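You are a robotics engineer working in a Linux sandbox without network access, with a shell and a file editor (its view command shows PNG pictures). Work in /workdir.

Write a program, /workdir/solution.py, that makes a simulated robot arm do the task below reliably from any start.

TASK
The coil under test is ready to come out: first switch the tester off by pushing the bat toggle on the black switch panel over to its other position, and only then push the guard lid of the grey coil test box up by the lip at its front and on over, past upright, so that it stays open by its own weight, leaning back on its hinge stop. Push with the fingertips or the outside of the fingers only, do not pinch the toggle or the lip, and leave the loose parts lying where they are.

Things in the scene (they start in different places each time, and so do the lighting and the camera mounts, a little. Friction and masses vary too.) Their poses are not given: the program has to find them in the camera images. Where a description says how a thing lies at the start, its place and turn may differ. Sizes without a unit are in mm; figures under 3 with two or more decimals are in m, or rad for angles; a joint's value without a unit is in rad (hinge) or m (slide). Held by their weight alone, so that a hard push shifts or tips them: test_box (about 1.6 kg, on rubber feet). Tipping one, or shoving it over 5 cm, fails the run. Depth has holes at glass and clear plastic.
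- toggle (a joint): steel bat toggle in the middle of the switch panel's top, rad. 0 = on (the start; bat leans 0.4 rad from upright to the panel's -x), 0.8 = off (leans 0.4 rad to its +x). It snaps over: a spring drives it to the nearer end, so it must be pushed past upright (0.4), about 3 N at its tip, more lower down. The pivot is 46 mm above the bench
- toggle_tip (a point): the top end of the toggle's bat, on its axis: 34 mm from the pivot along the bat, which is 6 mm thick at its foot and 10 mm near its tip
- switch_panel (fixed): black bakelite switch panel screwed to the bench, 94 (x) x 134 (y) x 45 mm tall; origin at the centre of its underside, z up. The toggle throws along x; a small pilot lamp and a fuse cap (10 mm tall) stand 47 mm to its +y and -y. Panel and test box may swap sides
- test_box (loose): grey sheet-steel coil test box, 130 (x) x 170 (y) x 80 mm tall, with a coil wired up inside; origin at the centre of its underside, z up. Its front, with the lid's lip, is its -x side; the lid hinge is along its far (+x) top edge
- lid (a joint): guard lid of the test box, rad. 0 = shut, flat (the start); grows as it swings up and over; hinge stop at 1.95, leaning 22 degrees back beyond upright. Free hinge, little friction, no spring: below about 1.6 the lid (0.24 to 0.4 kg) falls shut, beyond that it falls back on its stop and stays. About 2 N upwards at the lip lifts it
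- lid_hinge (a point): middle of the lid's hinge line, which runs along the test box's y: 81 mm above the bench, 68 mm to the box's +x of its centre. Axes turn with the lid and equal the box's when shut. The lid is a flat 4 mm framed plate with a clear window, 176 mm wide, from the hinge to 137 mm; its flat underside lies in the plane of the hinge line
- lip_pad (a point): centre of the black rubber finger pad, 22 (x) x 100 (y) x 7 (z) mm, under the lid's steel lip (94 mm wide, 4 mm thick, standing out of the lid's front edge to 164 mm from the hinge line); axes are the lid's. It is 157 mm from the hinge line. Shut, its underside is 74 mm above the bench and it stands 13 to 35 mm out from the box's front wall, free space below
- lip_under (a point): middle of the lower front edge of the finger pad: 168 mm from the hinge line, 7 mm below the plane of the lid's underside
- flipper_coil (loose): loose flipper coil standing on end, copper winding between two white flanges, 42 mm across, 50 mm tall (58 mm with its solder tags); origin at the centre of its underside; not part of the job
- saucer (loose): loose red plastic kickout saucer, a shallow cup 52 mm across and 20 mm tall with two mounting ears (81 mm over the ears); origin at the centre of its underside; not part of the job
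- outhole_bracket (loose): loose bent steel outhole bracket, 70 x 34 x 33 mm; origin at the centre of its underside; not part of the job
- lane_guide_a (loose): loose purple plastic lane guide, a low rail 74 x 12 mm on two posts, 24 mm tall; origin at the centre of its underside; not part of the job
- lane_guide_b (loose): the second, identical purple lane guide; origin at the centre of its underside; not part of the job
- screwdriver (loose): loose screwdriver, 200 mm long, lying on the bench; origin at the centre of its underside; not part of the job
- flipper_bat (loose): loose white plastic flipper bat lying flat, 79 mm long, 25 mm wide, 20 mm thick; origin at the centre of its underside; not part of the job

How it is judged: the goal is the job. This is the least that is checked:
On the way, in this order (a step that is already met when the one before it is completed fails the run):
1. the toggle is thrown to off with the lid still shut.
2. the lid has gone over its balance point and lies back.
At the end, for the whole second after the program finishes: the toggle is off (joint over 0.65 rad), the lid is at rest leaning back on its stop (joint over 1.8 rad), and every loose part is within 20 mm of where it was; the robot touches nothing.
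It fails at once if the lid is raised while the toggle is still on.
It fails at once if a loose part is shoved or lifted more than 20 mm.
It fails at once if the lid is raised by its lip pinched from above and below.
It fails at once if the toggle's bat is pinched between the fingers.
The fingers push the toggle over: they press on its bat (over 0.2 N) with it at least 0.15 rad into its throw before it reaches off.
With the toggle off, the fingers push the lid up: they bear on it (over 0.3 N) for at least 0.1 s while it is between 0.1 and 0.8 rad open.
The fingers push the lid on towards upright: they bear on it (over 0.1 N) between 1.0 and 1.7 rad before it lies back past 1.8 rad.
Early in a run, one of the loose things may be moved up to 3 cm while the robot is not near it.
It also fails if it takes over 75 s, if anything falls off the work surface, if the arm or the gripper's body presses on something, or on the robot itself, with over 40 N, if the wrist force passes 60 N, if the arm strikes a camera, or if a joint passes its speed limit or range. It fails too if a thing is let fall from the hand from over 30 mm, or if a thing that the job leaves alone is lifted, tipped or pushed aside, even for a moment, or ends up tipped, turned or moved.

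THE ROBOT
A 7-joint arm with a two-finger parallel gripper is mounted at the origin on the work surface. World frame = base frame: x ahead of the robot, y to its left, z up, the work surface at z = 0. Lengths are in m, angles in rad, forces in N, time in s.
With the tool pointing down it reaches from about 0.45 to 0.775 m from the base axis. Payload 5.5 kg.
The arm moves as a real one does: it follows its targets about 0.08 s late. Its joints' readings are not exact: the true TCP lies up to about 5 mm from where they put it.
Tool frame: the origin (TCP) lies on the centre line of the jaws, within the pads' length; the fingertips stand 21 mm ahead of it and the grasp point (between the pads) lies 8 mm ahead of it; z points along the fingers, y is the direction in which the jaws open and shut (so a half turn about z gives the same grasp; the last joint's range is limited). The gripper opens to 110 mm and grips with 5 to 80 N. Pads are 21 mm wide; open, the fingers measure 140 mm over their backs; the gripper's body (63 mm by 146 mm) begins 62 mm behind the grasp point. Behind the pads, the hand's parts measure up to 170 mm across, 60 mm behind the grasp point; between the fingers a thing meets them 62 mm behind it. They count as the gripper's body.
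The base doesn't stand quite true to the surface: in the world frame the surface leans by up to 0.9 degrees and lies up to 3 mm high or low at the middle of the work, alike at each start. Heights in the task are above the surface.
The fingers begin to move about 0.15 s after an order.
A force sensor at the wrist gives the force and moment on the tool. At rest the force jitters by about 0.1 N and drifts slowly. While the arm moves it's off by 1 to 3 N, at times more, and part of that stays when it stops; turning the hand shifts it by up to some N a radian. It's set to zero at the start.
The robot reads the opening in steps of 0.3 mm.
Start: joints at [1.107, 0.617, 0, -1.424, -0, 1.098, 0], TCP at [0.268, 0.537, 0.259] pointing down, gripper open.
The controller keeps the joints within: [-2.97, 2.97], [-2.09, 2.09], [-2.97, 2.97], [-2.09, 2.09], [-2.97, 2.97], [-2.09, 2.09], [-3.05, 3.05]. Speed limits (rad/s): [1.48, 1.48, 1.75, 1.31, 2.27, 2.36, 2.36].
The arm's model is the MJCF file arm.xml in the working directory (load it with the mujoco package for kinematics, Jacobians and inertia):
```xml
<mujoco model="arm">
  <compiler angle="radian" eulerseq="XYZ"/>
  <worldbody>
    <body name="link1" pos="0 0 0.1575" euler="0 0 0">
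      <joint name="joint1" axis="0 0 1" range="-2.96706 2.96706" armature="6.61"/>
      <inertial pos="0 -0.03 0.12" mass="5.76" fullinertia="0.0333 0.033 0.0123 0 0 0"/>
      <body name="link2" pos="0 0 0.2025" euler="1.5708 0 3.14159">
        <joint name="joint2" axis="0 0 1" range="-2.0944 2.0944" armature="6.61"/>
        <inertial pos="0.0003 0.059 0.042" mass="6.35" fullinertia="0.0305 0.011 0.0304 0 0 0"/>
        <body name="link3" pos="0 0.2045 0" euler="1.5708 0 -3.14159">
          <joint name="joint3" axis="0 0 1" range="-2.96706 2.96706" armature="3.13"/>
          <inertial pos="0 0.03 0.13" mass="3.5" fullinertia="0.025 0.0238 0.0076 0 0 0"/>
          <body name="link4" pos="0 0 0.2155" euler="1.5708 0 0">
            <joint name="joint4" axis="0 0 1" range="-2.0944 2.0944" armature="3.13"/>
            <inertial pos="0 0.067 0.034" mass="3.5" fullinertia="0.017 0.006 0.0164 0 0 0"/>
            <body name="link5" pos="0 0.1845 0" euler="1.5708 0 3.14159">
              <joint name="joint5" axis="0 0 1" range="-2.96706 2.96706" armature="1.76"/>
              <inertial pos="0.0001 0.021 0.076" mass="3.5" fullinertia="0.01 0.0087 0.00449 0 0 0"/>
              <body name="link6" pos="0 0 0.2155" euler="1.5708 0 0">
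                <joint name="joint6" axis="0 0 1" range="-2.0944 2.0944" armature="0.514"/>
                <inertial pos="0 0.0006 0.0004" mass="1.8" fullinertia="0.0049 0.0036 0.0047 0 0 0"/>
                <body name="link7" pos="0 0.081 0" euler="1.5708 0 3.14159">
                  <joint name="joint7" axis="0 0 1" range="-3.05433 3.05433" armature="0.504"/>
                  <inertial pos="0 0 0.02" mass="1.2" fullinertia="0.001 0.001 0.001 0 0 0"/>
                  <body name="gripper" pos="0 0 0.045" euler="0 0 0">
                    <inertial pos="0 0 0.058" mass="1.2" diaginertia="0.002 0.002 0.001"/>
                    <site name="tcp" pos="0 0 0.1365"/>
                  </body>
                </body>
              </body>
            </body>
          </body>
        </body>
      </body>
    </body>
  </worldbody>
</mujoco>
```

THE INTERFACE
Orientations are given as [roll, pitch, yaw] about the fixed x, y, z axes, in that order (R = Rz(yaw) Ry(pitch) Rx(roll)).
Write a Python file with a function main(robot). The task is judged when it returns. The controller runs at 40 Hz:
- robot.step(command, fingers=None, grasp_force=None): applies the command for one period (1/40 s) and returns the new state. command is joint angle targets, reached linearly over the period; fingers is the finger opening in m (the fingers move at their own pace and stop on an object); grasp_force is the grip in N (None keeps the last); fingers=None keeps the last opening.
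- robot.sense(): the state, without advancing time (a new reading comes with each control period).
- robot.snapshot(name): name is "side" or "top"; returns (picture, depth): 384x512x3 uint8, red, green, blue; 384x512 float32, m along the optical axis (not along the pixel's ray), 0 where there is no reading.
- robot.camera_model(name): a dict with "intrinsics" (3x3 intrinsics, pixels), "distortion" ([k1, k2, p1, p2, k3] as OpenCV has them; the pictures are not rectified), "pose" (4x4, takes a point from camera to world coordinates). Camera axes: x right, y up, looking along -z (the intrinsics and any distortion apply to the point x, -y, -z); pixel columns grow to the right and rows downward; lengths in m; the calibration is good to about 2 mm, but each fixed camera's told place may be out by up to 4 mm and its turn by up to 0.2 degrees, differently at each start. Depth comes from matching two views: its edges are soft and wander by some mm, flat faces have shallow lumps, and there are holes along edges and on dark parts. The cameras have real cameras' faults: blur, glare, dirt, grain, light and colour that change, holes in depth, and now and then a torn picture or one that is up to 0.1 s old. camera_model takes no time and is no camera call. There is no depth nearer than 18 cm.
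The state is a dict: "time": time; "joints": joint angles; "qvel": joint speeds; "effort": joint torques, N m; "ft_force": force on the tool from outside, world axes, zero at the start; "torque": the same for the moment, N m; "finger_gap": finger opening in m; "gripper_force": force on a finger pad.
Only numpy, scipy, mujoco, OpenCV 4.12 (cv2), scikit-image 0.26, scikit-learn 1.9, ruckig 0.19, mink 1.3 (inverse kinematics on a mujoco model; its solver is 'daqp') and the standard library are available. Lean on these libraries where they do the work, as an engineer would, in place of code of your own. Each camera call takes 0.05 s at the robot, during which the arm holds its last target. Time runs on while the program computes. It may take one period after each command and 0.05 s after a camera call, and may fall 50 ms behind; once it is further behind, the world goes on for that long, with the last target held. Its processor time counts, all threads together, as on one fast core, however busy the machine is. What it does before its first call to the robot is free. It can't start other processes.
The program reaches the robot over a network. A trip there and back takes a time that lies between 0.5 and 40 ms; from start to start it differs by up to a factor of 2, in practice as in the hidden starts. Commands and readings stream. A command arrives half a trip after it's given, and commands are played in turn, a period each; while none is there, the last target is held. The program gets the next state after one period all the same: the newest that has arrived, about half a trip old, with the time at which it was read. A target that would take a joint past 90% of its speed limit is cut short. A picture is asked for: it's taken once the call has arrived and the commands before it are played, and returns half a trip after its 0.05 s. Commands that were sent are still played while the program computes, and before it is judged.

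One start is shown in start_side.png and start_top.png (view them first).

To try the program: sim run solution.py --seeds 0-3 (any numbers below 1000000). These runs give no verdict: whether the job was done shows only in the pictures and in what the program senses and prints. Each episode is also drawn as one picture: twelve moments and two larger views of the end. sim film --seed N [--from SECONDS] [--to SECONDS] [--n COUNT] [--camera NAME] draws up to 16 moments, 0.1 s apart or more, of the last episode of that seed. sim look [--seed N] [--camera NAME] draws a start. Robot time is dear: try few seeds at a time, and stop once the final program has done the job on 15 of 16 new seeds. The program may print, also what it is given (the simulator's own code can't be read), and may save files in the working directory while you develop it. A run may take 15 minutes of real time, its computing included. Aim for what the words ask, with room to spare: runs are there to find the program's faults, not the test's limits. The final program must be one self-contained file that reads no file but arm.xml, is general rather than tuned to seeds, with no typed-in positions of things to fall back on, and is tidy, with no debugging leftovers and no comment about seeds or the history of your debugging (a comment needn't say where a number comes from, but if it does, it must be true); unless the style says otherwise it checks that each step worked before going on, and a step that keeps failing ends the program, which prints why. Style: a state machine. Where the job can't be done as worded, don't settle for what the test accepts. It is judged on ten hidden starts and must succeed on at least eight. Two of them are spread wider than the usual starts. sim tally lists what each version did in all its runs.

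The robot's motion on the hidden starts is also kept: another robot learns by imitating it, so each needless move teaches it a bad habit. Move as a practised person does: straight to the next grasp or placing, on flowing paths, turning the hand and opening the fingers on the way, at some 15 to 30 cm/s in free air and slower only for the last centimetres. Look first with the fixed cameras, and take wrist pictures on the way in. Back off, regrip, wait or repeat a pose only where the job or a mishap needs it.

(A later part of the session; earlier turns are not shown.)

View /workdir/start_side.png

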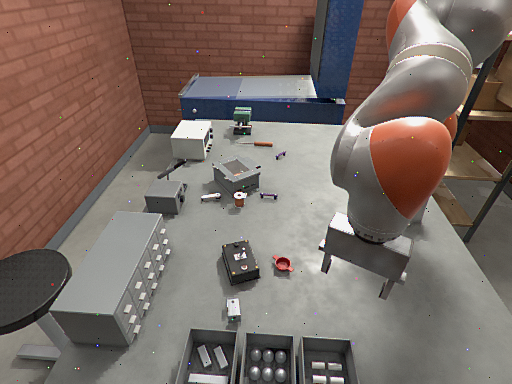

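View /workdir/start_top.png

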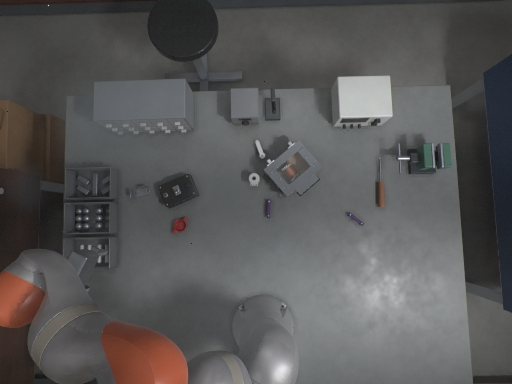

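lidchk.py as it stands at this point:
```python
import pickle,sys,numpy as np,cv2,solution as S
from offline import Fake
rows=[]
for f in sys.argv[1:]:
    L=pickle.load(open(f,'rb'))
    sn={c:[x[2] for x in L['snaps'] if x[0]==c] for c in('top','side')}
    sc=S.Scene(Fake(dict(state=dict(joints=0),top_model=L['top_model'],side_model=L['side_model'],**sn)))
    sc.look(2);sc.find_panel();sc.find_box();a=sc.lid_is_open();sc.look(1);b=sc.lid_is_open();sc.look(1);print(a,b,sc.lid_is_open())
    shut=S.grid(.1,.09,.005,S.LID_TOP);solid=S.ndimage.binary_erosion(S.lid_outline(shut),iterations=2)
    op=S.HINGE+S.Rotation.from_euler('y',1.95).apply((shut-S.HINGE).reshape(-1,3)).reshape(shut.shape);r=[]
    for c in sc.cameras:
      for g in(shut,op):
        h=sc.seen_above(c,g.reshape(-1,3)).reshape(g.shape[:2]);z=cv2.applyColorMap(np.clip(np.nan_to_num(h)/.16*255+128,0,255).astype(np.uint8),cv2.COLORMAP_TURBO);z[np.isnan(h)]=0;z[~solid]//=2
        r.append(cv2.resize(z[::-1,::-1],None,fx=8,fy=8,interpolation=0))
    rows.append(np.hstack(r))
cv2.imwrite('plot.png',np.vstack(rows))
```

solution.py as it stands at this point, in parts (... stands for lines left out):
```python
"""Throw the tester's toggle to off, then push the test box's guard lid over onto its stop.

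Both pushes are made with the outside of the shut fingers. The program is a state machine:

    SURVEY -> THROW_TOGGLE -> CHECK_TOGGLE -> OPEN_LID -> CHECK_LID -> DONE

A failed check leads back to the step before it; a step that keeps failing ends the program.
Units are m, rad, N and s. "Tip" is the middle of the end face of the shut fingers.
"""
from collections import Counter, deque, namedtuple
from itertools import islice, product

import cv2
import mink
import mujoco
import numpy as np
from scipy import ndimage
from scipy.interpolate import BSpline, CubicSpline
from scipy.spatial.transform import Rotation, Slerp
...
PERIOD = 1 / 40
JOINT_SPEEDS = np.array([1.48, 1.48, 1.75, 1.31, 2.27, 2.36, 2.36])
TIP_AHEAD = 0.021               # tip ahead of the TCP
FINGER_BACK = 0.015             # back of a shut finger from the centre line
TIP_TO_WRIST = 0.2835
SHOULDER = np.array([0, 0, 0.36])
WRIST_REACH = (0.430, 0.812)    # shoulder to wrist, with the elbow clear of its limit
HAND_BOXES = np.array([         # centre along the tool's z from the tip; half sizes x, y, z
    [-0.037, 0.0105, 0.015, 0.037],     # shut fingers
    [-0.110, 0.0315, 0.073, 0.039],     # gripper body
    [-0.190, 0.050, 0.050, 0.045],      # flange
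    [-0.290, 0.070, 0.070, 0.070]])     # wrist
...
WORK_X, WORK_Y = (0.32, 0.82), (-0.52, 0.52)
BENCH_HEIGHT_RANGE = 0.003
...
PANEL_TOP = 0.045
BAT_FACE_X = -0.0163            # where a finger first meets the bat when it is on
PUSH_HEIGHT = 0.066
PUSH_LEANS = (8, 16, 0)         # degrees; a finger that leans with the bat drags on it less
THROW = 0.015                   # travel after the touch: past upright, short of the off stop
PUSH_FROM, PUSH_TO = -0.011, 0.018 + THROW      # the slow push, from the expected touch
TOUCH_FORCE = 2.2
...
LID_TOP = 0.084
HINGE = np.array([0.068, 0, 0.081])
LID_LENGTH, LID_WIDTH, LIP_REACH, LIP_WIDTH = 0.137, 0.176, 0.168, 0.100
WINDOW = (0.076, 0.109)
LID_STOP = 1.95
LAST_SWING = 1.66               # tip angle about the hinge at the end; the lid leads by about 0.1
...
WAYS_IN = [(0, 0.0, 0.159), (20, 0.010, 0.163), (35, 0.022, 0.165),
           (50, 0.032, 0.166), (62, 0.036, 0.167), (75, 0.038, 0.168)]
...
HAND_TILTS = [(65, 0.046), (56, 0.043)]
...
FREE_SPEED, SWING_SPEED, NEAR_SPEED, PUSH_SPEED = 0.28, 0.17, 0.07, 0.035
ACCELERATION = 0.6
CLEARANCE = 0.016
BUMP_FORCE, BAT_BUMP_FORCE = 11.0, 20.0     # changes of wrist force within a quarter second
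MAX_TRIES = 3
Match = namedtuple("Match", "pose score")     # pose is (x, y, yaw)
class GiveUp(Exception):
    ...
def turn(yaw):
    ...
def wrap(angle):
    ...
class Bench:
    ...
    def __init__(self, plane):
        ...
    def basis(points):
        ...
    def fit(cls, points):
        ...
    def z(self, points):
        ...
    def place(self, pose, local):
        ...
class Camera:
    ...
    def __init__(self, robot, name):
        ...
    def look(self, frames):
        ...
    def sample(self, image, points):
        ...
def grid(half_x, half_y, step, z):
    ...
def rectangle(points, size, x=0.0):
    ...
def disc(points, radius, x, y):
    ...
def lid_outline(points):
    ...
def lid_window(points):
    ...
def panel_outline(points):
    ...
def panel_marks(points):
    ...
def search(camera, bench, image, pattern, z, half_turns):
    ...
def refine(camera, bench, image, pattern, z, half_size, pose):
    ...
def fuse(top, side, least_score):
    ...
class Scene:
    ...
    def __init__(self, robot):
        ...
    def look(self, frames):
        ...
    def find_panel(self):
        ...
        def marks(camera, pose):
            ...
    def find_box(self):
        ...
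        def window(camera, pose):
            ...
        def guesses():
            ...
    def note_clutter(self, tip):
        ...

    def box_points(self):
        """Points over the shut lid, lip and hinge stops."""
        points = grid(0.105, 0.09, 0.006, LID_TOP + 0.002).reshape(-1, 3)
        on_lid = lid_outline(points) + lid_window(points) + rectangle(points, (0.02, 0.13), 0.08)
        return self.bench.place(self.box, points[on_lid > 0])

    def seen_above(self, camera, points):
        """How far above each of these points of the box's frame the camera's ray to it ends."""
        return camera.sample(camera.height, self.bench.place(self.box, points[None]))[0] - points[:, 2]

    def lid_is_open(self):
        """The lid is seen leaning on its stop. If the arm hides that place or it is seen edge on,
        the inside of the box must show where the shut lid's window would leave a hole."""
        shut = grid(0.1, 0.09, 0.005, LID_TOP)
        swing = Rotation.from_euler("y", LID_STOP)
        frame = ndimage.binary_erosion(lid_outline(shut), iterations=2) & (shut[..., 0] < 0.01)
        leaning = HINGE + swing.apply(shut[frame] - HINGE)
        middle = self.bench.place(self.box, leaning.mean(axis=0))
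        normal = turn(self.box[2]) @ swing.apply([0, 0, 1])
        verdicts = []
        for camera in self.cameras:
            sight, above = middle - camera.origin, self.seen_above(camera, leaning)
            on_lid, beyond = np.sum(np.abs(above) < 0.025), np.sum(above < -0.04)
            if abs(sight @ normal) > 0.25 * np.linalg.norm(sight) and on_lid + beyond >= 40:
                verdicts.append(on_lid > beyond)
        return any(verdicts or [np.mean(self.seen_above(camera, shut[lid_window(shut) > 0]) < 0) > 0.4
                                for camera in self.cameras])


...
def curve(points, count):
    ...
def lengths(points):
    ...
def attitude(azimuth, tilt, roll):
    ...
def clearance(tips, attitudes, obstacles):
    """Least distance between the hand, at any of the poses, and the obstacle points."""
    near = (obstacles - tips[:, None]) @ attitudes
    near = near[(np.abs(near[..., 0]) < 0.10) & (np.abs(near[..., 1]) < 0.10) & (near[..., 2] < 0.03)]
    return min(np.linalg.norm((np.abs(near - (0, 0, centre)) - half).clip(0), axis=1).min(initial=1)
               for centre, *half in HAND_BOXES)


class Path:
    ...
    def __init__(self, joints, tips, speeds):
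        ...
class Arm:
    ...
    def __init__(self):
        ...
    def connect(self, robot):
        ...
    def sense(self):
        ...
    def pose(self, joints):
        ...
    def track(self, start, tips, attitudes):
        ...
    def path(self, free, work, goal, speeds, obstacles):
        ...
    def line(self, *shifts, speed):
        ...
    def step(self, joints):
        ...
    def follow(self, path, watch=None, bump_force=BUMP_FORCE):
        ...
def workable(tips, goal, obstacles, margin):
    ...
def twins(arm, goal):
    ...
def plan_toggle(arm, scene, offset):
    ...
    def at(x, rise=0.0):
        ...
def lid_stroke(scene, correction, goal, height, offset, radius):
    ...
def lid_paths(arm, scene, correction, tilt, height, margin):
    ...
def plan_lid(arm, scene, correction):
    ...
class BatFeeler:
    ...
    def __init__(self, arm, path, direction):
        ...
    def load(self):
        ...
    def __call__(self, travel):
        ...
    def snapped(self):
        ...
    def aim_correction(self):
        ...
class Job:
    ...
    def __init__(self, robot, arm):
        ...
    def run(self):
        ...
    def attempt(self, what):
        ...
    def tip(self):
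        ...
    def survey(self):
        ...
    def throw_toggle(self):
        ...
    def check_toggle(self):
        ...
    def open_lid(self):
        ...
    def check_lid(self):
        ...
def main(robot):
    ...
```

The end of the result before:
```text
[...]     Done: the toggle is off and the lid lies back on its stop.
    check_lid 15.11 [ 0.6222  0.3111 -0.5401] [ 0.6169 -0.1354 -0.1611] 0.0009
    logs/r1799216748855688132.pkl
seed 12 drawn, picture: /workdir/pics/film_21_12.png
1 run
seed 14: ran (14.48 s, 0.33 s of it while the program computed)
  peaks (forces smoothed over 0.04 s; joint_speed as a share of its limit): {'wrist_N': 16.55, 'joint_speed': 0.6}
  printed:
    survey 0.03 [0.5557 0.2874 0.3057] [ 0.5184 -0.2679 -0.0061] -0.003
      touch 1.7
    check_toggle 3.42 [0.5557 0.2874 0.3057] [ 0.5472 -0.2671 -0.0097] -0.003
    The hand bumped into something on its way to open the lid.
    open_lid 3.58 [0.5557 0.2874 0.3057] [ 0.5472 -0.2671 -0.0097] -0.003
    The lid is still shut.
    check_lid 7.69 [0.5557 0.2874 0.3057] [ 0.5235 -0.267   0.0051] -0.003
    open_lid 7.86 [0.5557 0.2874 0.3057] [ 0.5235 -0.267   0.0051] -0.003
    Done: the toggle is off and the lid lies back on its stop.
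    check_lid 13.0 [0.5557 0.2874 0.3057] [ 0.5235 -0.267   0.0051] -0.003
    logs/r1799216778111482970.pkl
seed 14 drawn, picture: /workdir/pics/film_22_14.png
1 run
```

```bash
cd /workdir; python - <<'E'
s=open('solution.py').read()
s=s.replace('''    def seen_above(self, camera, points):
        """How far above each of these points of the box's frame the camera's ray to it ends."""
        return camera.sample(camera.height, self.bench.place(self.box, points[None]))[0] - points[:, 2]
''','''    def seen_above(self, camera, points):
        """How far above each of these points of the box's frame the camera's ray to it ends."""
        world = self.bench.place(self.box, points[None])
        return camera.sample(camera.height, world)[0] - points[:, 2]
''')
s=s.replace('''        return any(verdicts or [np.mean(self.seen_above(camera, shut[lid_window(shut) > 0]) < 0) > 0.4
                                for camera in self.cameras])
''','''        if verdicts:
            return any(verdicts)
        window = shut[lid_window(shut) > 0]
        return any(np.mean(self.seen_above(camera, window) < -0.01) > 0.4 for camera in self.cameras)
''')
s=s.replace('''    near = near[(np.abs(near[..., 0]) < 0.10) & (np.abs(near[..., 1]) < 0.10) & (near[..., 2] < 0.03)]
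''','''    near = near[(np.abs(near[..., 0]) < 0.1) & (np.abs(near[..., 1]) < 0.1) & (near[..., 2] < 0.03)]
''')
s=s.replace('''Units are m, rad, N and s. "Tip"''','''Units are m, rad, N and s unless noted. "Tip"''')
open('solution.py','w').write(s)
E
sed -n '1,75p;330,640p' solution.py; python lidchk.py old/*.pkl | sort | uniq -c
```

```text
"""Throw the tester's toggle to off, then push the test box's guard lid over onto its stop.

Both pushes are made with the outside of the shut fingers. The program is a state machine:

    SURVEY -> THROW_TOGGLE -> CHECK_TOGGLE -> OPEN_LID -> CHECK_LID -> DONE

A failed check leads back to the step before it; a step that keeps failing ends the program.
Units are m, rad, N and s unless noted. "Tip" is the middle of the end face of the shut fingers.
"""
from collections import Counter, deque, namedtuple
from itertools import islice, product

import cv2
import mink
import mujoco
import numpy as np
from scipy import ndimage
from scipy.interpolate import BSpline, CubicSpline
from scipy.spatial.transform import Rotation, Slerp

cv2.setNumThreads(1)

# ---- Robot
PERIOD = 1 / 40
JOINT_SPEEDS = np.array([1.48, 1.48, 1.75, 1.31, 2.27, 2.36, 2.36])
TIP_AHEAD = 0.021               # tip ahead of the TCP
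FINGER_BACK = 0.015             # back of a shut finger from the centre line
TIP_TO_WRIST = 0.2835
SHOULDER = np.array([0, 0, 0.36])
WRIST_REACH = (0.430, 0.812)    # shoulder to wrist, with the elbow clear of its limit
HAND_BOXES = np.array([         # centre along the tool's z from the tip; half sizes x, y, z
    [-0.037, 0.0105, 0.015, 0.037],     # shut fingers
    [-0.110, 0.0315, 0.073, 0.039],     # gripper body
    [-0.190, 0.050, 0.050, 0.045],      # flange
    [-0.290, 0.070, 0.070, 0.070]])     # wrist

# ---- Bench: the region that is searched, and how far its height can be from zero
WORK_X, WORK_Y = (0.32, 0.82), (-0.52, 0.52)
BENCH_HEIGHT_RANGE = 0.003

# ---- Switch panel, in its own frame
PANEL_TOP = 0.045
BAT_FACE_X = -0.0163            # where a finger first meets the bat when it is on
PUSH_HEIGHT = 0.066
PUSH_LEANS = (8, 16, 0)         # degrees; a finger that leans with the bat drags on it less
THROW = 0.015                   # travel after the touch: past upright, short of the off stop
PUSH_FROM, PUSH_TO = -0.011, 0.018 + THROW      # the slow push, from the expected touch
TOUCH_FORCE = 2.2

# ---- Test box, in its own frame
LID_TOP = 0.084
HINGE = np.array([0.068, 0, 0.081])
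LID_LENGTH, LID_WIDTH, LIP_REACH, LIP_WIDTH = 0.137, 0.176, 0.168, 0.100
WINDOW = (0.076, 0.109)
LID_STOP = 1.95
LAST_SWING = 1.66               # tip angle about the hinge at the end; the lid leads by about 0.1
# Ways in under the lip: hand azimuth from the box's x (degrees), tip offset along the lip
# towards the hand, tip radius about the hinge. The slanting ones let the arm reach a box that
# stands near the base.
WAYS_IN = [(0, 0.0, 0.159), (20, 0.010, 0.163), (35, 0.022, 0.165),
           (50, 0.032, 0.166), (62, 0.036, 0.167), (75, 0.038, 0.168)]
# Hand tilt from straight down (degrees) and tip height as it slides in. The steeper hand is the
# second choice: its body clears taller parts, but it has less room below the lip.
HAND_TILTS = [(65, 0.046), (56, 0.043)]

# ---- Motion
FREE_SPEED, SWING_SPEED, NEAR_SPEED, PUSH_SPEED = 0.28, 0.17, 0.07, 0.035
ACCELERATION = 0.6
CLEARANCE = 0.016
BUMP_FORCE, BAT_BUMP_FORCE = 11.0, 20.0     # changes of wrist force within a quarter second
MAX_TRIES = 3

Match = namedtuple("Match", "pose score")     # pose is (x, y, yaw)


        frame = ndimage.binary_erosion(lid_outline(shut), iterations=2) & (shut[..., 0] < 0.01)
        leaning = HINGE + swing.apply(shut[frame] - HINGE)
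        middle = self.bench.place(self.box, leaning.mean(axis=0))
        normal = turn(self.box[2]) @ swing.apply([0, 0, 1])
        verdicts = []
        for camera in self.cameras:
            sight, above = middle - camera.origin, self.seen_above(camera, leaning)
            on_lid, beyond = np.sum(np.abs(above) < 0.025), np.sum(above < -0.04)
            if abs(sight @ normal) > 0.25 * np.linalg.norm(sight) and on_lid + beyond >= 40:
                verdicts.append(on_lid > beyond)
        if verdicts:
            return any(verdicts)
        window = shut[lid_window(shut) > 0]
        return any(np.mean(self.seen_above(camera, window) < -0.01) > 0.4 for camera in self.cameras)


# ======================================================================== Planning

def curve(points, count):
    """Points at even spacing along the smooth curve that the given control points shape."""
    degree = min(3, len(points) - 1)
    knots = np.r_[[0] * degree, np.linspace(0, 1, len(points) - degree + 1), [1] * degree]
    dense = BSpline(knots, np.array(points), degree)(np.linspace(0, 1, 200))
    along = lengths(dense)
    return CubicSpline(along, dense)(np.linspace(0, along[-1], count))


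def lengths(points):
    return np.r_[0, np.cumsum(np.linalg.norm(np.diff(points, axis=0), axis=1))]


def attitude(azimuth, tilt, roll):
    """The hand tilted from straight down towards an azimuth; its jaw axis is level at no roll."""
    return Rotation.from_euler("ZYZ", [azimuth, np.pi - tilt, roll])


def clearance(tips, attitudes, obstacles):
    """Least distance between the hand, at any of the poses, and the obstacle points."""
    near = (obstacles - tips[:, None]) @ attitudes
    near = near[(np.abs(near[..., 0]) < 0.1) & (np.abs(near[..., 1]) < 0.1) & (near[..., 2] < 0.03)]
    return min(np.linalg.norm((np.abs(near - (0, 0, centre)) - half).clip(0), axis=1).min(initial=1)
               for centre, *half in HAND_BOXES)


class Path:
    """A joint path with the tip's top speed at each waypoint, indexed by the tip's travel."""

    def __init__(self, joints, tips, speeds):
        along = lengths(tips)
        self.length, self.end = along[-1], joints[-1]
        self.joints = CubicSpline(along, joints)
        self.along = np.linspace(0, self.length, 400)
        bend = np.linalg.norm(CubicSpline(along, tips)(self.along, 2), axis=1)
        rates, joint_bend = np.abs(self.joints(self.along, 1)), np.abs(self.joints(self.along, 2))
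        speeds = np.min([np.interp(self.along, along, speeds),
                         np.sqrt(ACCELERATION / (bend + 1e-6)),
                         0.6 / (rates / JOINT_SPEEDS).max(axis=1),
                         np.sqrt(4.0 / (joint_bend.max(axis=1) + 1e-6))], axis=0)
        braking = 2 * ACCELERATION * self.along
        self.speeds = np.sqrt(np.minimum.accumulate((speeds ** 2 + braking)[::-1])[::-1] - braking)
        self.effort = np.abs(np.diff(joints, axis=0)).sum() + 4 * self.length


class Arm:
    """The arm's kinematics, and the following of paths."""

    def __init__(self):
        model = mujoco.MjModel.from_xml_path("arm.xml")
        model.site("tcp").pos[2] += TIP_AHEAD
        model.site("tcp").sameframe = 0
        self.configuration = mink.Configuration(model)
        self.task = mink.FrameTask("tcp", "site", position_cost=1.0, orientation_cost=0.1)
        self.calm_elbow = mink.DampingTask(model, cost=0.003 * np.array([1, 1, 4, 1, 1, 1, 1]))
        self.limits = [mink.ConfigurationLimit(model, min_distance_from_limits=0.05)]
        self.robot = self.target = self.state = None

    def connect(self, robot):
        self.robot = robot
        self.sense()
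        self.target = self.state["joints"].copy()

    def sense(self):
        self.state = self.robot.sense()

    def pose(self, joints):
        """Tip position and tool axes."""
        self.configuration.update(joints)
        site = self.configuration.data.site("tcp")
        return site.xpos.copy(), site.xmat.reshape(3, 3).copy()

    def track(self, start, tips, attitudes):
        """Joints, tips and tool axes that come closest to each of the poses in turn."""
        self.configuration.update(start)
        reached = []
        for tip, quaternion in zip(tips, attitudes.as_quat(scalar_first=True)):
            self.task.set_target(mink.SE3(np.r_[quaternion, tip]))
            for _ in range(3):
                move = mink.solve_ik(self.configuration, [self.task, self.calm_elbow], 1.0, "daqp",
                                     limits=self.limits)
                self.configuration.integrate_inplace(move, 1.0)
            joints = self.configuration.q
            reached.append((joints, *self.pose(joints)))
        return map(np.array, zip(*reached))

    def path(self, free, work, goal, speeds, obstacles):
        """Path from the present target along the free tips, turning to the goal attitude on the
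        way, and on along the work tips at the given speeds. None if out of reach or blocked."""
        share = np.linspace(0, 1, len(free))
        start = Rotation.from_matrix(self.pose(self.target)[1])
        turning = Slerp([0, 1], Rotation.concatenate([start, goal]))
        share = np.r_[share * share * (3 - 2 * share), np.ones(len(work))]
        joints, tips, axes = self.track(self.target, np.vstack([free, work]), turning(share))
        at_work = slice(len(free), None)
        if (np.abs(tips[at_work] - work).max() > 0.001
                or np.abs(axes[at_work] - goal.as_matrix()).max() > 0.02
                or clearance(tips[2:len(free)], axes[2:len(free)], obstacles) < CLEARANCE):
            return None
        return Path(joints, tips, np.r_[np.full(len(free) - 1, FREE_SPEED), speeds[0], speeds])

    def line(self, *shifts, speed):
        """Path that moves the tip by the shifts, rounding their corners, without turning the hand."""
        tip, axes = self.pose(self.target)
        tips = curve(tip + np.cumsum([np.zeros(3), *shifts], axis=0), 10)
        joints, tips, _ = self.track(self.target, tips, Rotation.from_matrix([axes] * len(tips)))
        return Path(joints, tips, np.full(len(tips), speed))

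    def step(self, joints):
        self.target = joints
        self.state = self.robot.step(joints, fingers=0.0, grasp_force=20)

    def follow(self, path, watch=None, bump_force=BUMP_FORCE):
        """Run along a path. watch(travel) may return the travel at which to stop early.
        Returns False if the hand bumped into something; it has then gone a little way back."""
        travel, speed, stop = 0.0, 0.0, path.length
        recent = deque([0.0] * 5, maxlen=5)
        forces = deque([self.state["ft_force"]] * 10, maxlen=10)
        while recent[0] < stop:
            speed = min(speed + ACCELERATION * PERIOD, np.interp(travel, path.along, path.speeds),
                        np.sqrt(2 * ACCELERATION * (stop - travel)))
            travel = min(travel + speed * PERIOD, stop)
            recent.append(travel)
            self.step(path.joints(np.mean(recent)))
            forces.append(self.state["ft_force"])
            if np.linalg.norm(forces[-1] - forces[0]) > bump_force:
                here = np.mean(recent)
                for back in 0.01 * np.sin(np.linspace(0.2, np.pi / 2, 8)):
                    self.step(path.joints(max(here - back, 0)))
                return False
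            early = watch(np.mean(recent)) if watch else None
            if early is not None:
                stop = np.clip(early, travel, path.length)
        return True


def workable(tips, goal, obstacles, margin):
    """With the hand at the goal attitude, all these tips are in reach and clear of the obstacles."""
    reach = np.linalg.norm(tips - goal.apply([0, 0, TIP_TO_WRIST]) - SHOULDER, axis=1)
    return (WRIST_REACH[0] < reach.min() and reach.max() < WRIST_REACH[1]
            and clearance(tips, goal.as_matrix(), obstacles) > margin)


def twins(arm, goal):
    """The goal attitude and the same one half a turn about the fingers, the nearer one first."""
    now = Rotation.from_matrix(arm.pose(arm.target)[1])
    return sorted((goal, goal * Rotation.from_euler("z", np.pi)),
                  key=lambda twin: (now.inv() * twin).magnitude())


def plan_toggle(arm, scene, offset):
    """Path that comes down behind the bat and pushes along the panel's x with a finger's back.
    offset (y, z) shifts the push."""
    def at(x, rise=0.0):
        face_on_bat = (BAT_FACE_X - FINGER_BACK + x, offset[0], PUSH_HEIGHT + offset[1] + rise)
        return scene.bench.place(scene.panel, face_on_bat)

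    start = arm.pose(arm.target)[0]
    above = at(-0.045, 0.10)
    free = curve([start, (start + above) / 2, above, at(-0.04), at(PUSH_FROM - 0.004)], 36)
    work = np.array([at(x) for x in np.linspace(PUSH_FROM, PUSH_TO, 9)])
    obstacles = np.vstack([scene.clutter, scene.box_points()])
    obstacles = obstacles[np.linalg.norm(obstacles[:, :2] - scene.panel[:2], axis=1) > 0.09]
    for lean in np.radians(PUSH_LEANS):
        goal = attitude(scene.panel[2], lean, np.pi / 2)
        if not workable(work, goal, obstacles, CLEARANCE / 2):
            continue
        for twin in twins(arm, goal):
            path = arm.path(free, work, twin, np.full(len(work), PUSH_SPEED), obstacles)
            if path:
                return path
    raise GiveUp("no clear way to the toggle")


def lid_stroke(scene, correction, goal, height, offset, radius):
    """Tip positions and speeds: in under the lip along the fingers, then round the hinge.
    The radius shrinks as the lid rolls onto the fingers' upper edge, which keeps that on the pad."""
    first = np.arcsin((height - HINGE[2]) / radius)
    angle = np.r_[np.linspace(first, 0, 6)[:-1], np.linspace(0, LAST_SWING, 14)]
    radius = radius - np.interp(angle, [first, 0, 0.5, LAST_SWING], [0, 0.004, 0.006, 0.017])
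    swing = correction + scene.bench.place(scene.box, HINGE + np.c_[
        -radius * np.cos(angle), np.full(len(angle), offset), radius * np.sin(angle)])
    slide = swing[0] - np.outer(np.linspace(0.035, 0, 6)[:-1], goal.apply([0, 0, 1]))
    speeds = np.interp(angle, [-0.1, 0.25, 1.2, 1.55],
                       [NEAR_SPEED, SWING_SPEED, SWING_SPEED, NEAR_SPEED])
    return np.vstack([slide, swing]), np.r_[np.full(len(slide), NEAR_SPEED), speeds]


def lid_paths(arm, scene, correction, tilt, height, margin):
    """Yields (cost, path) for each way in that is clear and in reach, the most head-on first."""
    start, up = arm.pose(arm.target)[0], np.array([0, 0, 1.0])
    obstacles = correction + np.vstack([scene.clutter, scene.box_points()])
    for azimuth, offset, radius in WAYS_IN:
        for side in (1, -1) if azimuth else (1,):
            heading = scene.box[2] + side * np.radians(azimuth)
            goal = attitude(heading, np.radians(tilt), 0)
            work, speeds = lid_stroke(scene, correction, goal, height, -side * offset, radius)
            if not workable(work, goal, correction + scene.clutter, margin):
                continue
            back = goal.apply([0, 0, -1])
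            for rise, twin in product((0.05, 0.10), twins(arm, goal)):
                leave = start - 0.02 * turn(scene.panel[2])[:, 0] + (rise + 0.03) * up
                free = curve([start, leave, work[0] + 0.05 * back + rise * up,
                              work[0] + 0.035 * back, work[0] + 0.008 * back], 26)
                path = arm.path(free, work, twin, speeds, obstacles)
                if path:
                    yield path.effort + np.radians(azimuth), path
                    break


def plan_lid(arm, scene, correction):
    """The easiest of the first few paths from here, under the lip and over with the lid."""
    for margin, (tilt, height) in product((CLEARANCE, CLEARANCE / 2), HAND_TILTS):
        options = list(islice(lid_paths(arm, scene, correction, tilt, height, margin), 3))
        if options:
            return min(options, key=lambda option: option[0])[1]
    raise GiveUp("no clear way in under the lip")


# ======================================================================== The job

class BatFeeler:
    """Watches the wrist force during the slow push and ends it a throw after the first touch.
    Its distances count along the push from where the touch is expected."""

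    def __init__(self, arm, path, direction):
        self.arm, self.direction = arm, direction
        self.expected_travel = path.length - PUSH_TO
        self.expected_tip = arm.pose(path.end)[0] - PUSH_TO * direction
        self.loads, self.distances = [], []
        self.touch = self.idle_load = None

    def load(self):
        return -self.arm.state["ft_force"] @ self.direction

    def __call__(self, travel):
        if travel < self.expected_travel + PUSH_FROM:
            return None
        tip = self.arm.pose(self.arm.state["joints"])[0]
        self.distances.append((tip - self.expected_tip) @ self.direction)
        self.loads.append(self.load())
        if self.touch is None and len(self.loads) > 4:
            self.idle_load = np.median(self.loads[-9:-2])
            if min(self.loads[-2:]) > self.idle_load + TOUCH_FORCE:
                self.touch = self.distances[-3]
        return None if self.touch is None else self.expected_travel + self.touch + THROW

    def snapped(self):
        """The bat resisted over a good part of its throw, and has since gone from the finger."""
        if self.touch is None:
            return False
        loads, pushed = np.array(self.loads) - self.idle_load, np.array(self.distances) - self.touch
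        return (pushed[loads > TOUCH_FORCE / 2].max() > THROW / 3 and pushed[-1] > THROW * 2 / 3
                and self.load() - self.idle_load < loads.max() / 2)

    def aim_correction(self):
        """Where the bat was met tells how far camera and arm disagree along the push.
        Only part of that carries over to another place and attitude of the hand."""
        return 0.6 * np.clip(self.touch, -0.010, 0.010) * self.direction


class Job:
    """The states; each does its part and returns the next."""

    def __init__(self, robot, arm):
        self.arm, self.scene = arm, Scene(robot)
        self.tries = Counter()
        self.feeler = None

    def run(self):
        state = self.survey
        while state:
            state = state()

    def attempt(self, what):
        self.tries[what] += 1
        if self.tries[what] > MAX_TRIES:
            raise GiveUp(f"could not {what} in {MAX_TRIES} tries")
        return self.tries[what] - 1

    def tip(self):
        return self.arm.pose(self.arm.target)[0]

    def survey(self):
        self.attempt("find the switch panel and the test box")
        self.scene.look(frames=2)
        if not (self.scene.find_panel() and self.scene.find_box()):
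            return self.survey
        self.scene.note_clutter(self.tip())
        return self.throw_toggle

    def throw_toggle(self):
        offsets = [(0, 0), (0.008, -0.003), (-0.008, -0.003)]
      1 False False False
     11 False False True
```

```bash
cd /workdir; python - <<'E'
s=open('solution.py').read()
a=s[s.index("    def line("):s.index("        joints, tips, _ = self.track")]
s=s.replace(a,'''    def line(self, shift, speed):
        """Path that moves the tip straight by the shift, without turning the hand."""
        tip, axes = self.pose(self.target)
        tips = np.linspace(tip, tip + shift, 10)
''')
s=s.replace("    degree = min(3, len(points) - 1)\n","    degree = 3\n")
open('solution.py','w').write(s)
E
sed -n '/def throw_toggle/,$p' solution.py; md5sum solution.py; sim run solution.py --seeds 100-107
```

```text
    def throw_toggle(self):
        offsets = [(0, 0), (0.008, -0.003), (-0.008, -0.003)]
        path = plan_toggle(self.arm, self.scene, offsets[self.attempt("throw the toggle")])
        self.feeler = BatFeeler(self.arm, path, turn(self.scene.panel[2])[:, 0])
        self.arm.follow(path, self.feeler, BAT_BUMP_FORCE)
        return self.check_toggle

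    def check_toggle(self):
        self.scene.look(frames=1)
        self.arm.sense()
        if not self.feeler.snapped():
            print("The toggle was not felt to snap over.")
            self.arm.follow(self.arm.line([0, 0, 0.06], speed=SWING_SPEED))
            return self.throw_toggle
        self.scene.find_box()
        self.scene.note_clutter(self.tip())
        return self.open_lid

    def open_lid(self):
        self.attempt("open the lid")
        if not self.arm.follow(plan_lid(self.arm, self.scene, self.feeler.aim_correction())):
            print("The hand bumped into something on its way to open the lid.")
        back = -self.arm.pose(self.arm.target)[1][:, 2]
        self.arm.follow(self.arm.line(0.05 * back, speed=SWING_SPEED))
        return self.check_lid

    def check_lid(self):
        self.scene.look(frames=1)
        if self.scene.lid_is_open():
            print("Done: the toggle is off and the lid lies back on its stop.")
            return None
        if self.scene.find_box():
            print("The lid is still shut.")
            return self.open_lid
        self.attempt("see the lid either open or shut")
        return self.check_lid


def main(robot):
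    arm = Arm()
    arm.connect(robot)
    try:
        Job(robot, arm).run()
    except GiveUp as reason:
        print(f"Stopped: {reason}.")
b5f4820900bce288b7c09619b01502ac  solution.py
seed 100: ran (14.82 s, 0.35 s of it while the program computed)
  peaks (forces smoothed over 0.04 s; joint_speed as a share of its limit): {'wrist_N': 6.48, 'joint_speed': 0.62}
  printed:
    Done: the toggle is off and the lid lies back on its stop.
seed 101: ran (12.74 s, 0.49 s of it while the program computed)
  peaks (forces smoothed over 0.04 s; joint_speed as a share of its limit): {'wrist_N': 6.72, 'joint_speed': 0.6}
  printed:
    Done: the toggle is off and the lid lies back on its stop.
seed 102: ran (12.67 s, 0.33 s of it while the program computed)
  peaks (forces smoothed over 0.04 s; joint_speed as a share of its limit): {'wrist_N': 6.0, 'joint_speed': 0.61}
  printed:
    Done: the toggle is off and the lid lies back on its stop.
seed 103: ran (12.2 s, 0.28 s of it while the program computed)
  peaks (forces smoothed over 0.04 s; joint_speed as a share of its limit): {'wrist_N': 6.21, 'joint_speed': 0.61}
  printed:
    Done: the toggle is off and the lid lies back on its stop.
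seed 104: ran (13.03 s, 0.26 s of it while the program computed)
  peaks (forces smoothed over 0.04 s; joint_speed as a share of its limit): {'wrist_N': 6.0, 'joint_speed': 0.6}
  printed:
    Done: the toggle is off and the lid lies back on its stop.
seed 105: ran (13.7 s, 0.34 s of it while the program computed)
  peaks (forces smoothed over 0.04 s; joint_speed as a share of its limit): {'wrist_N': 6.1, 'joint_speed': 0.61}
  printed:
    Done: the toggle is off and the lid lies back on its stop.
seed 106: ran (12.02 s, 0.14 s of it while the program computed)
  peaks (forces smoothed over 0.04 s; joint_speed as a share of its limit): {'wrist_N': 6.95, 'joint_speed': 0.61}
  printed:
    Done: the toggle is off and the lid lies back on its stop.
seed 107: ran (13.73 s, 0.28 s of it while the program computed)
  peaks (forces smoothed over 0.04 s; joint_speed as a share of its limit): {'wrist_N': 6.02, 'joint_speed': 0.6}
  printed:
    Done: the toggle is off and the lid lies back on its stop.
seed 100 drawn, picture: /workdir/pics/film_30_100.png
seed 101 drawn, picture: /workdir/pics/film_30_101.png
seed 102 drawn, picture: /workdir/pics/film_30_102.png
seed 103 drawn, picture: /workdir/pics/film_30_103.png
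seed 104 drawn, picture: /workdir/pics/film_30_104.png
seed 105 drawn, picture: /workdir/pics/film_30_105.png
seed 106 drawn, picture: /workdir/pics/film_30_106.png
seed 107 drawn, picture: /workdir/pics/film_30_107.png
8 run
```

```bash
cd /workdir; sim run solution.py --seeds 108-115 | grep -v -e drawn -e printed:; cat > mos.py <<'E'
import cv2,glob,numpy as np
F=sorted(glob.glob('pics/film_*_1[01]?.png'),key=lambda f:f[-7:]);print(len(F))
for n in (0,1):
    T=[]
    for f in F[8*n:8*n+8]:
        im=cv2.imread(f);a=cv2.resize(im[775:990,130:480],None,fx=1.5,fy=1.5,interpolation=cv2.INTER_CUBIC)
        e=cv2.resize(im[675:1125,600:1200],(300,225),interpolation=cv2.INTER_AREA);s=im[:225,:300]
        c=lambda x:cv2.resize(x[70:205,90:200],(262,322),interpolation=cv2.INTER_CUBIC)
        t=np.hstack([a,c(s),cv2.resize(im[815:1085,780:1000],(262,322))]);cv2.putText(t,f[-7:-4],(5,20),0,.7,(0,255,255),2);T.append(t)
    cv2.imwrite(f'mos{n}.png',np.hstack([np.vstack(T[:4]),np.vstack(T[4:])]))
E
python mos.py
```

View /workdir/mos0.png

View /workdir/mos1.png

```text
seed 108: ran (14.37 s, 0.27 s of it while the program computed)
  peaks (forces smoothed over 0.04 s; joint_speed as a share of its limit): {'wrist_N': 6.28, 'joint_speed': 0.61}
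    Done: the toggle is off and the lid lies back on its stop.
seed 109: ran (11.5 s, 0.28 s of it while the program computed)
  peaks (forces smoothed over 0.04 s; joint_speed as a share of its limit): {'wrist_N': 6.19, 'joint_speed': 0.43}
    Done: the toggle is off and the lid lies back on its stop.
seed 110: ran (12.37 s, 0.38 s of it while the program computed)
  peaks (forces smoothed over 0.04 s; joint_speed as a share of its limit): {'wrist_N': 6.88, 'joint_speed': 0.6}
    Done: the toggle is off and the lid lies back on its stop.
seed 111: ran (12.44 s, 0.31 s of it while the program computed)
  peaks (forces smoothed over 0.04 s; joint_speed as a share of its limit): {'wrist_N': 6.38, 'joint_speed': 0.6}
    Done: the toggle is off and the lid lies back on its stop.
seed 112: ran (13.62 s, 0.25 s of it while the program computed)
  peaks (forces smoothed over 0.04 s; joint_speed as a share of its limit): {'wrist_N': 6.06, 'joint_speed': 0.6}
    Done: the toggle is off and the lid lies back on its stop.
seed 113: ran (12.36 s, 0.26 s of it while the program computed)
  peaks (forces smoothed over 0.04 s; joint_speed as a share of its limit): {'wrist_N': 7.07, 'joint_speed': 0.6}
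    Done: the toggle is off and the lid lies back on its stop.
seed 114: ran (12.4 s, 0.35 s of it while the program computed)
  peaks (forces smoothed over 0.04 s; joint_speed as a share of its limit): {'wrist_N': 7.05, 'joint_speed': 0.61}
    Done: the toggle is off and the lid lies back on its stop.
seed 115: ran (11.92 s, 0.26 s of it while the program computed)
  peaks (forces smoothed over 0.04 s; joint_speed as a share of its limit): {'wrist_N': 6.34, 'joint_speed': 0.6}
    Done: the toggle is off and the lid lies back on its stop.
8 run
16
```

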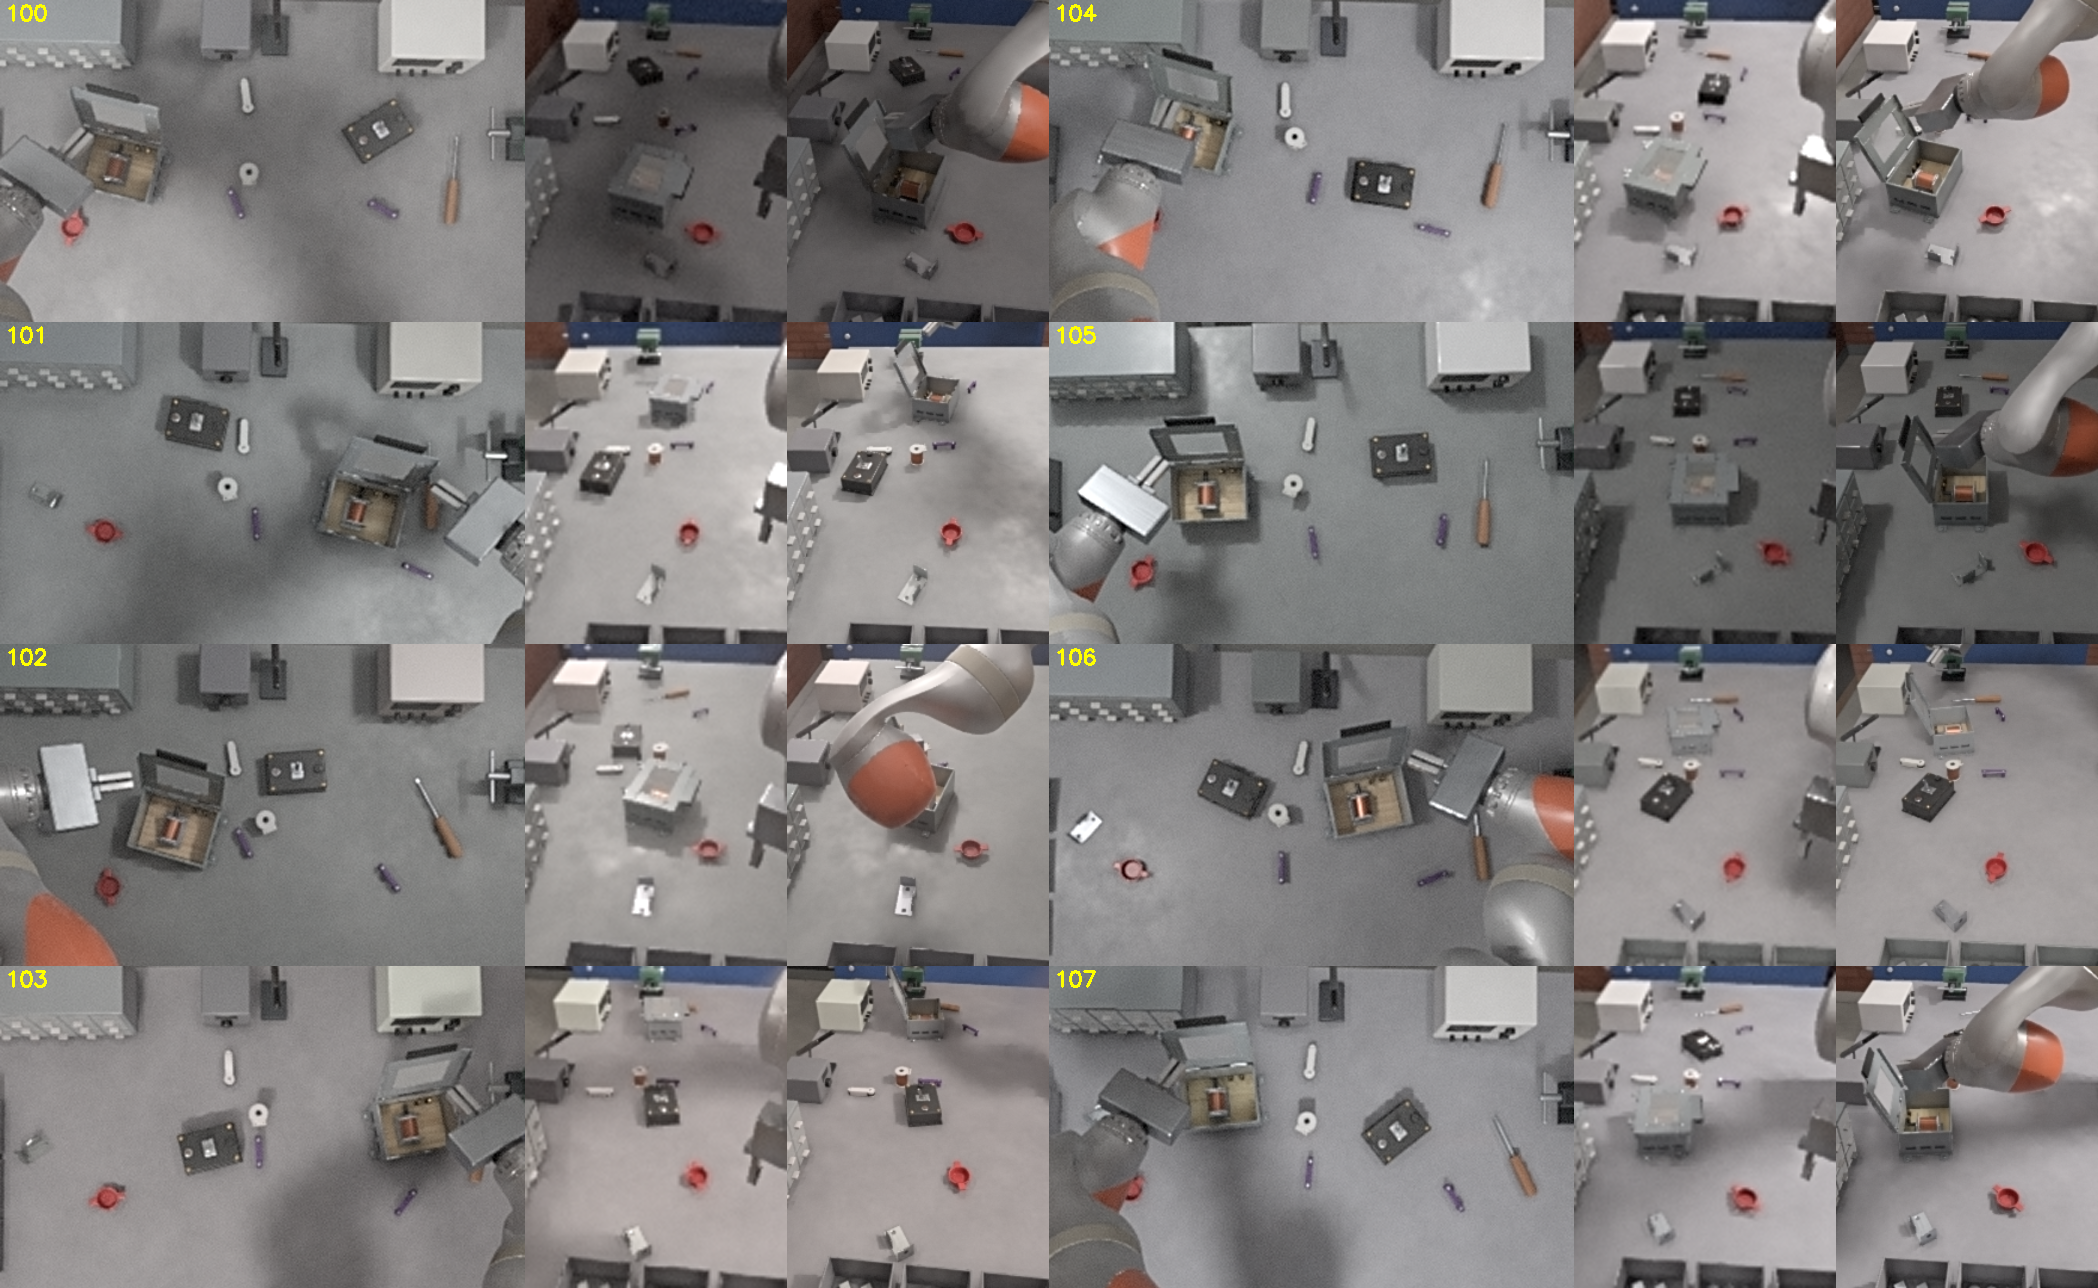

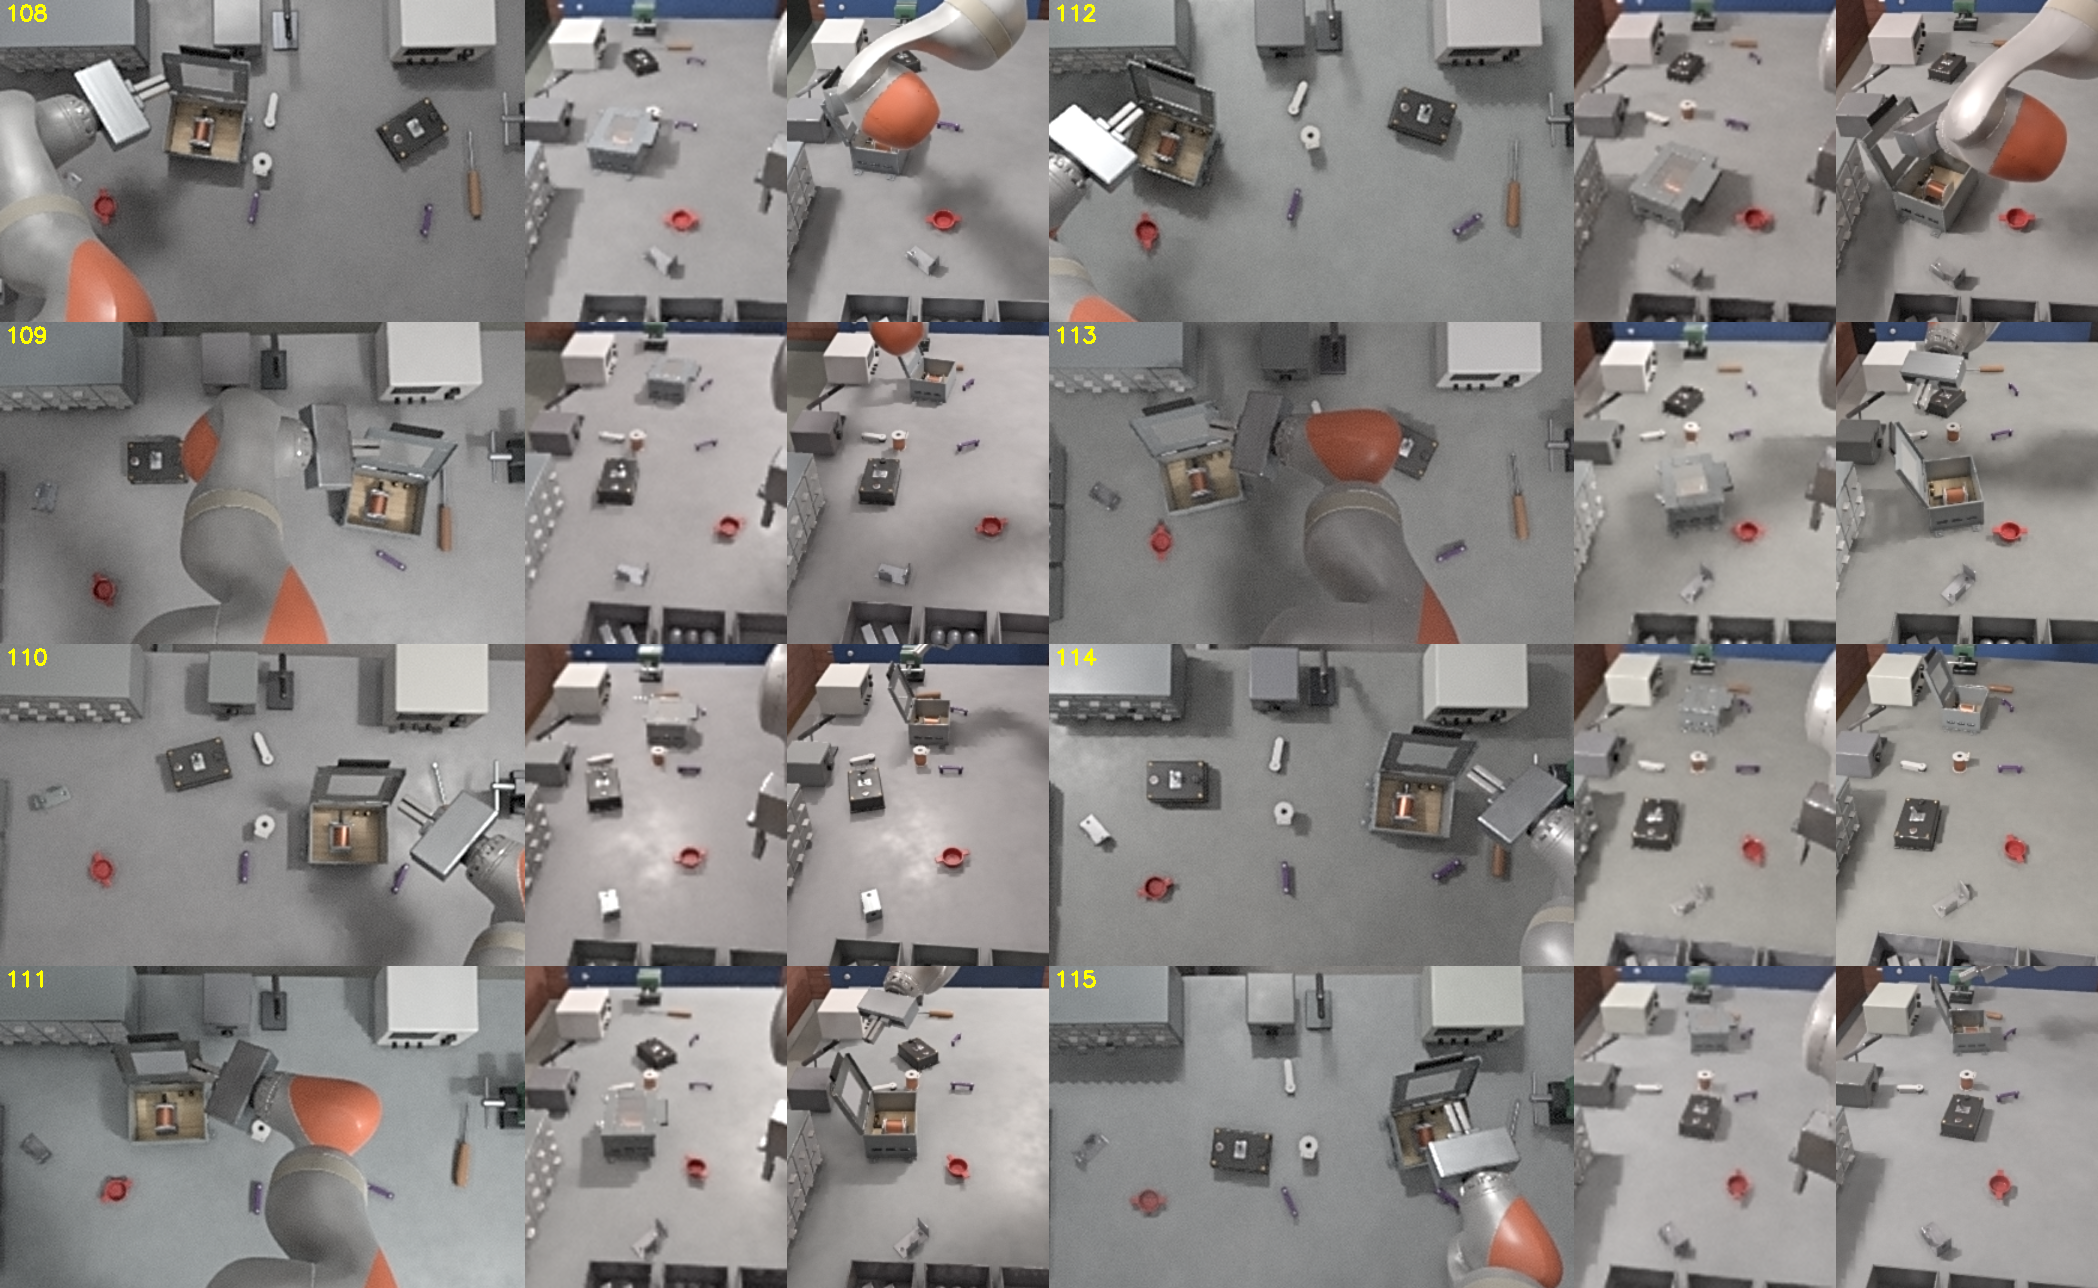

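```bash
cd /workdir; mkdir -p dev; mv data old logs tail.txt dev.py fault.py grab.py viz.py v2.py v3.py v4.py replica.py search.py offline.py off2.py stress.py plot.py ovl.py lidchk.py t5.py t6.py mos.py top.png side.png hand.png rb.png rp.png hm.png plot.png force.png mos?.png dev/; rm -rf __pycache__; md5sum solution.py; ls; sim tally
```

```text
b5f4820900bce288b7c09619b01502ac  solution.py
arm.xml
dev
pics
solution.py
start_side.png
start_top.png
version 1, grab.py: 8 runs, on seeds 0-7; peak wrist force 0 N, highest fall 0 mm, largest shift of a thing to be left alone 0 mm
version 2, dev.py: 2 runs, on seeds 0-1; peak wrist force 10 N, highest fall 0 mm, largest shift of a thing to be left alone 0 mm
version 3, dev.py: 6 runs, on seeds 2-7; peak wrist force 7 N, highest fall 0 mm, largest shift of a thing to be left alone 0 mm
version 4, dev.py: 4 runs, on seeds 8-11; peak wrist force 7 N, highest fall 0 mm, largest shift of a thing to be left alone 0 mm
version 5, fault.py: 1 runs, on seeds 12; peak wrist force 6 N, highest fall 0 mm, largest shift of a thing to be left alone 0 mm
version 6, fault.py: 1 runs, on seeds 14; peak wrist force 17 N, highest fall 0 mm, largest shift of a thing to be left alone 0 mm
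version 7, solution.py as it stands: 16 runs, on seeds 100-115; peak wrist force 7 N, highest fall 0 mm, largest shift of a thing to be left alone 0 mm
```

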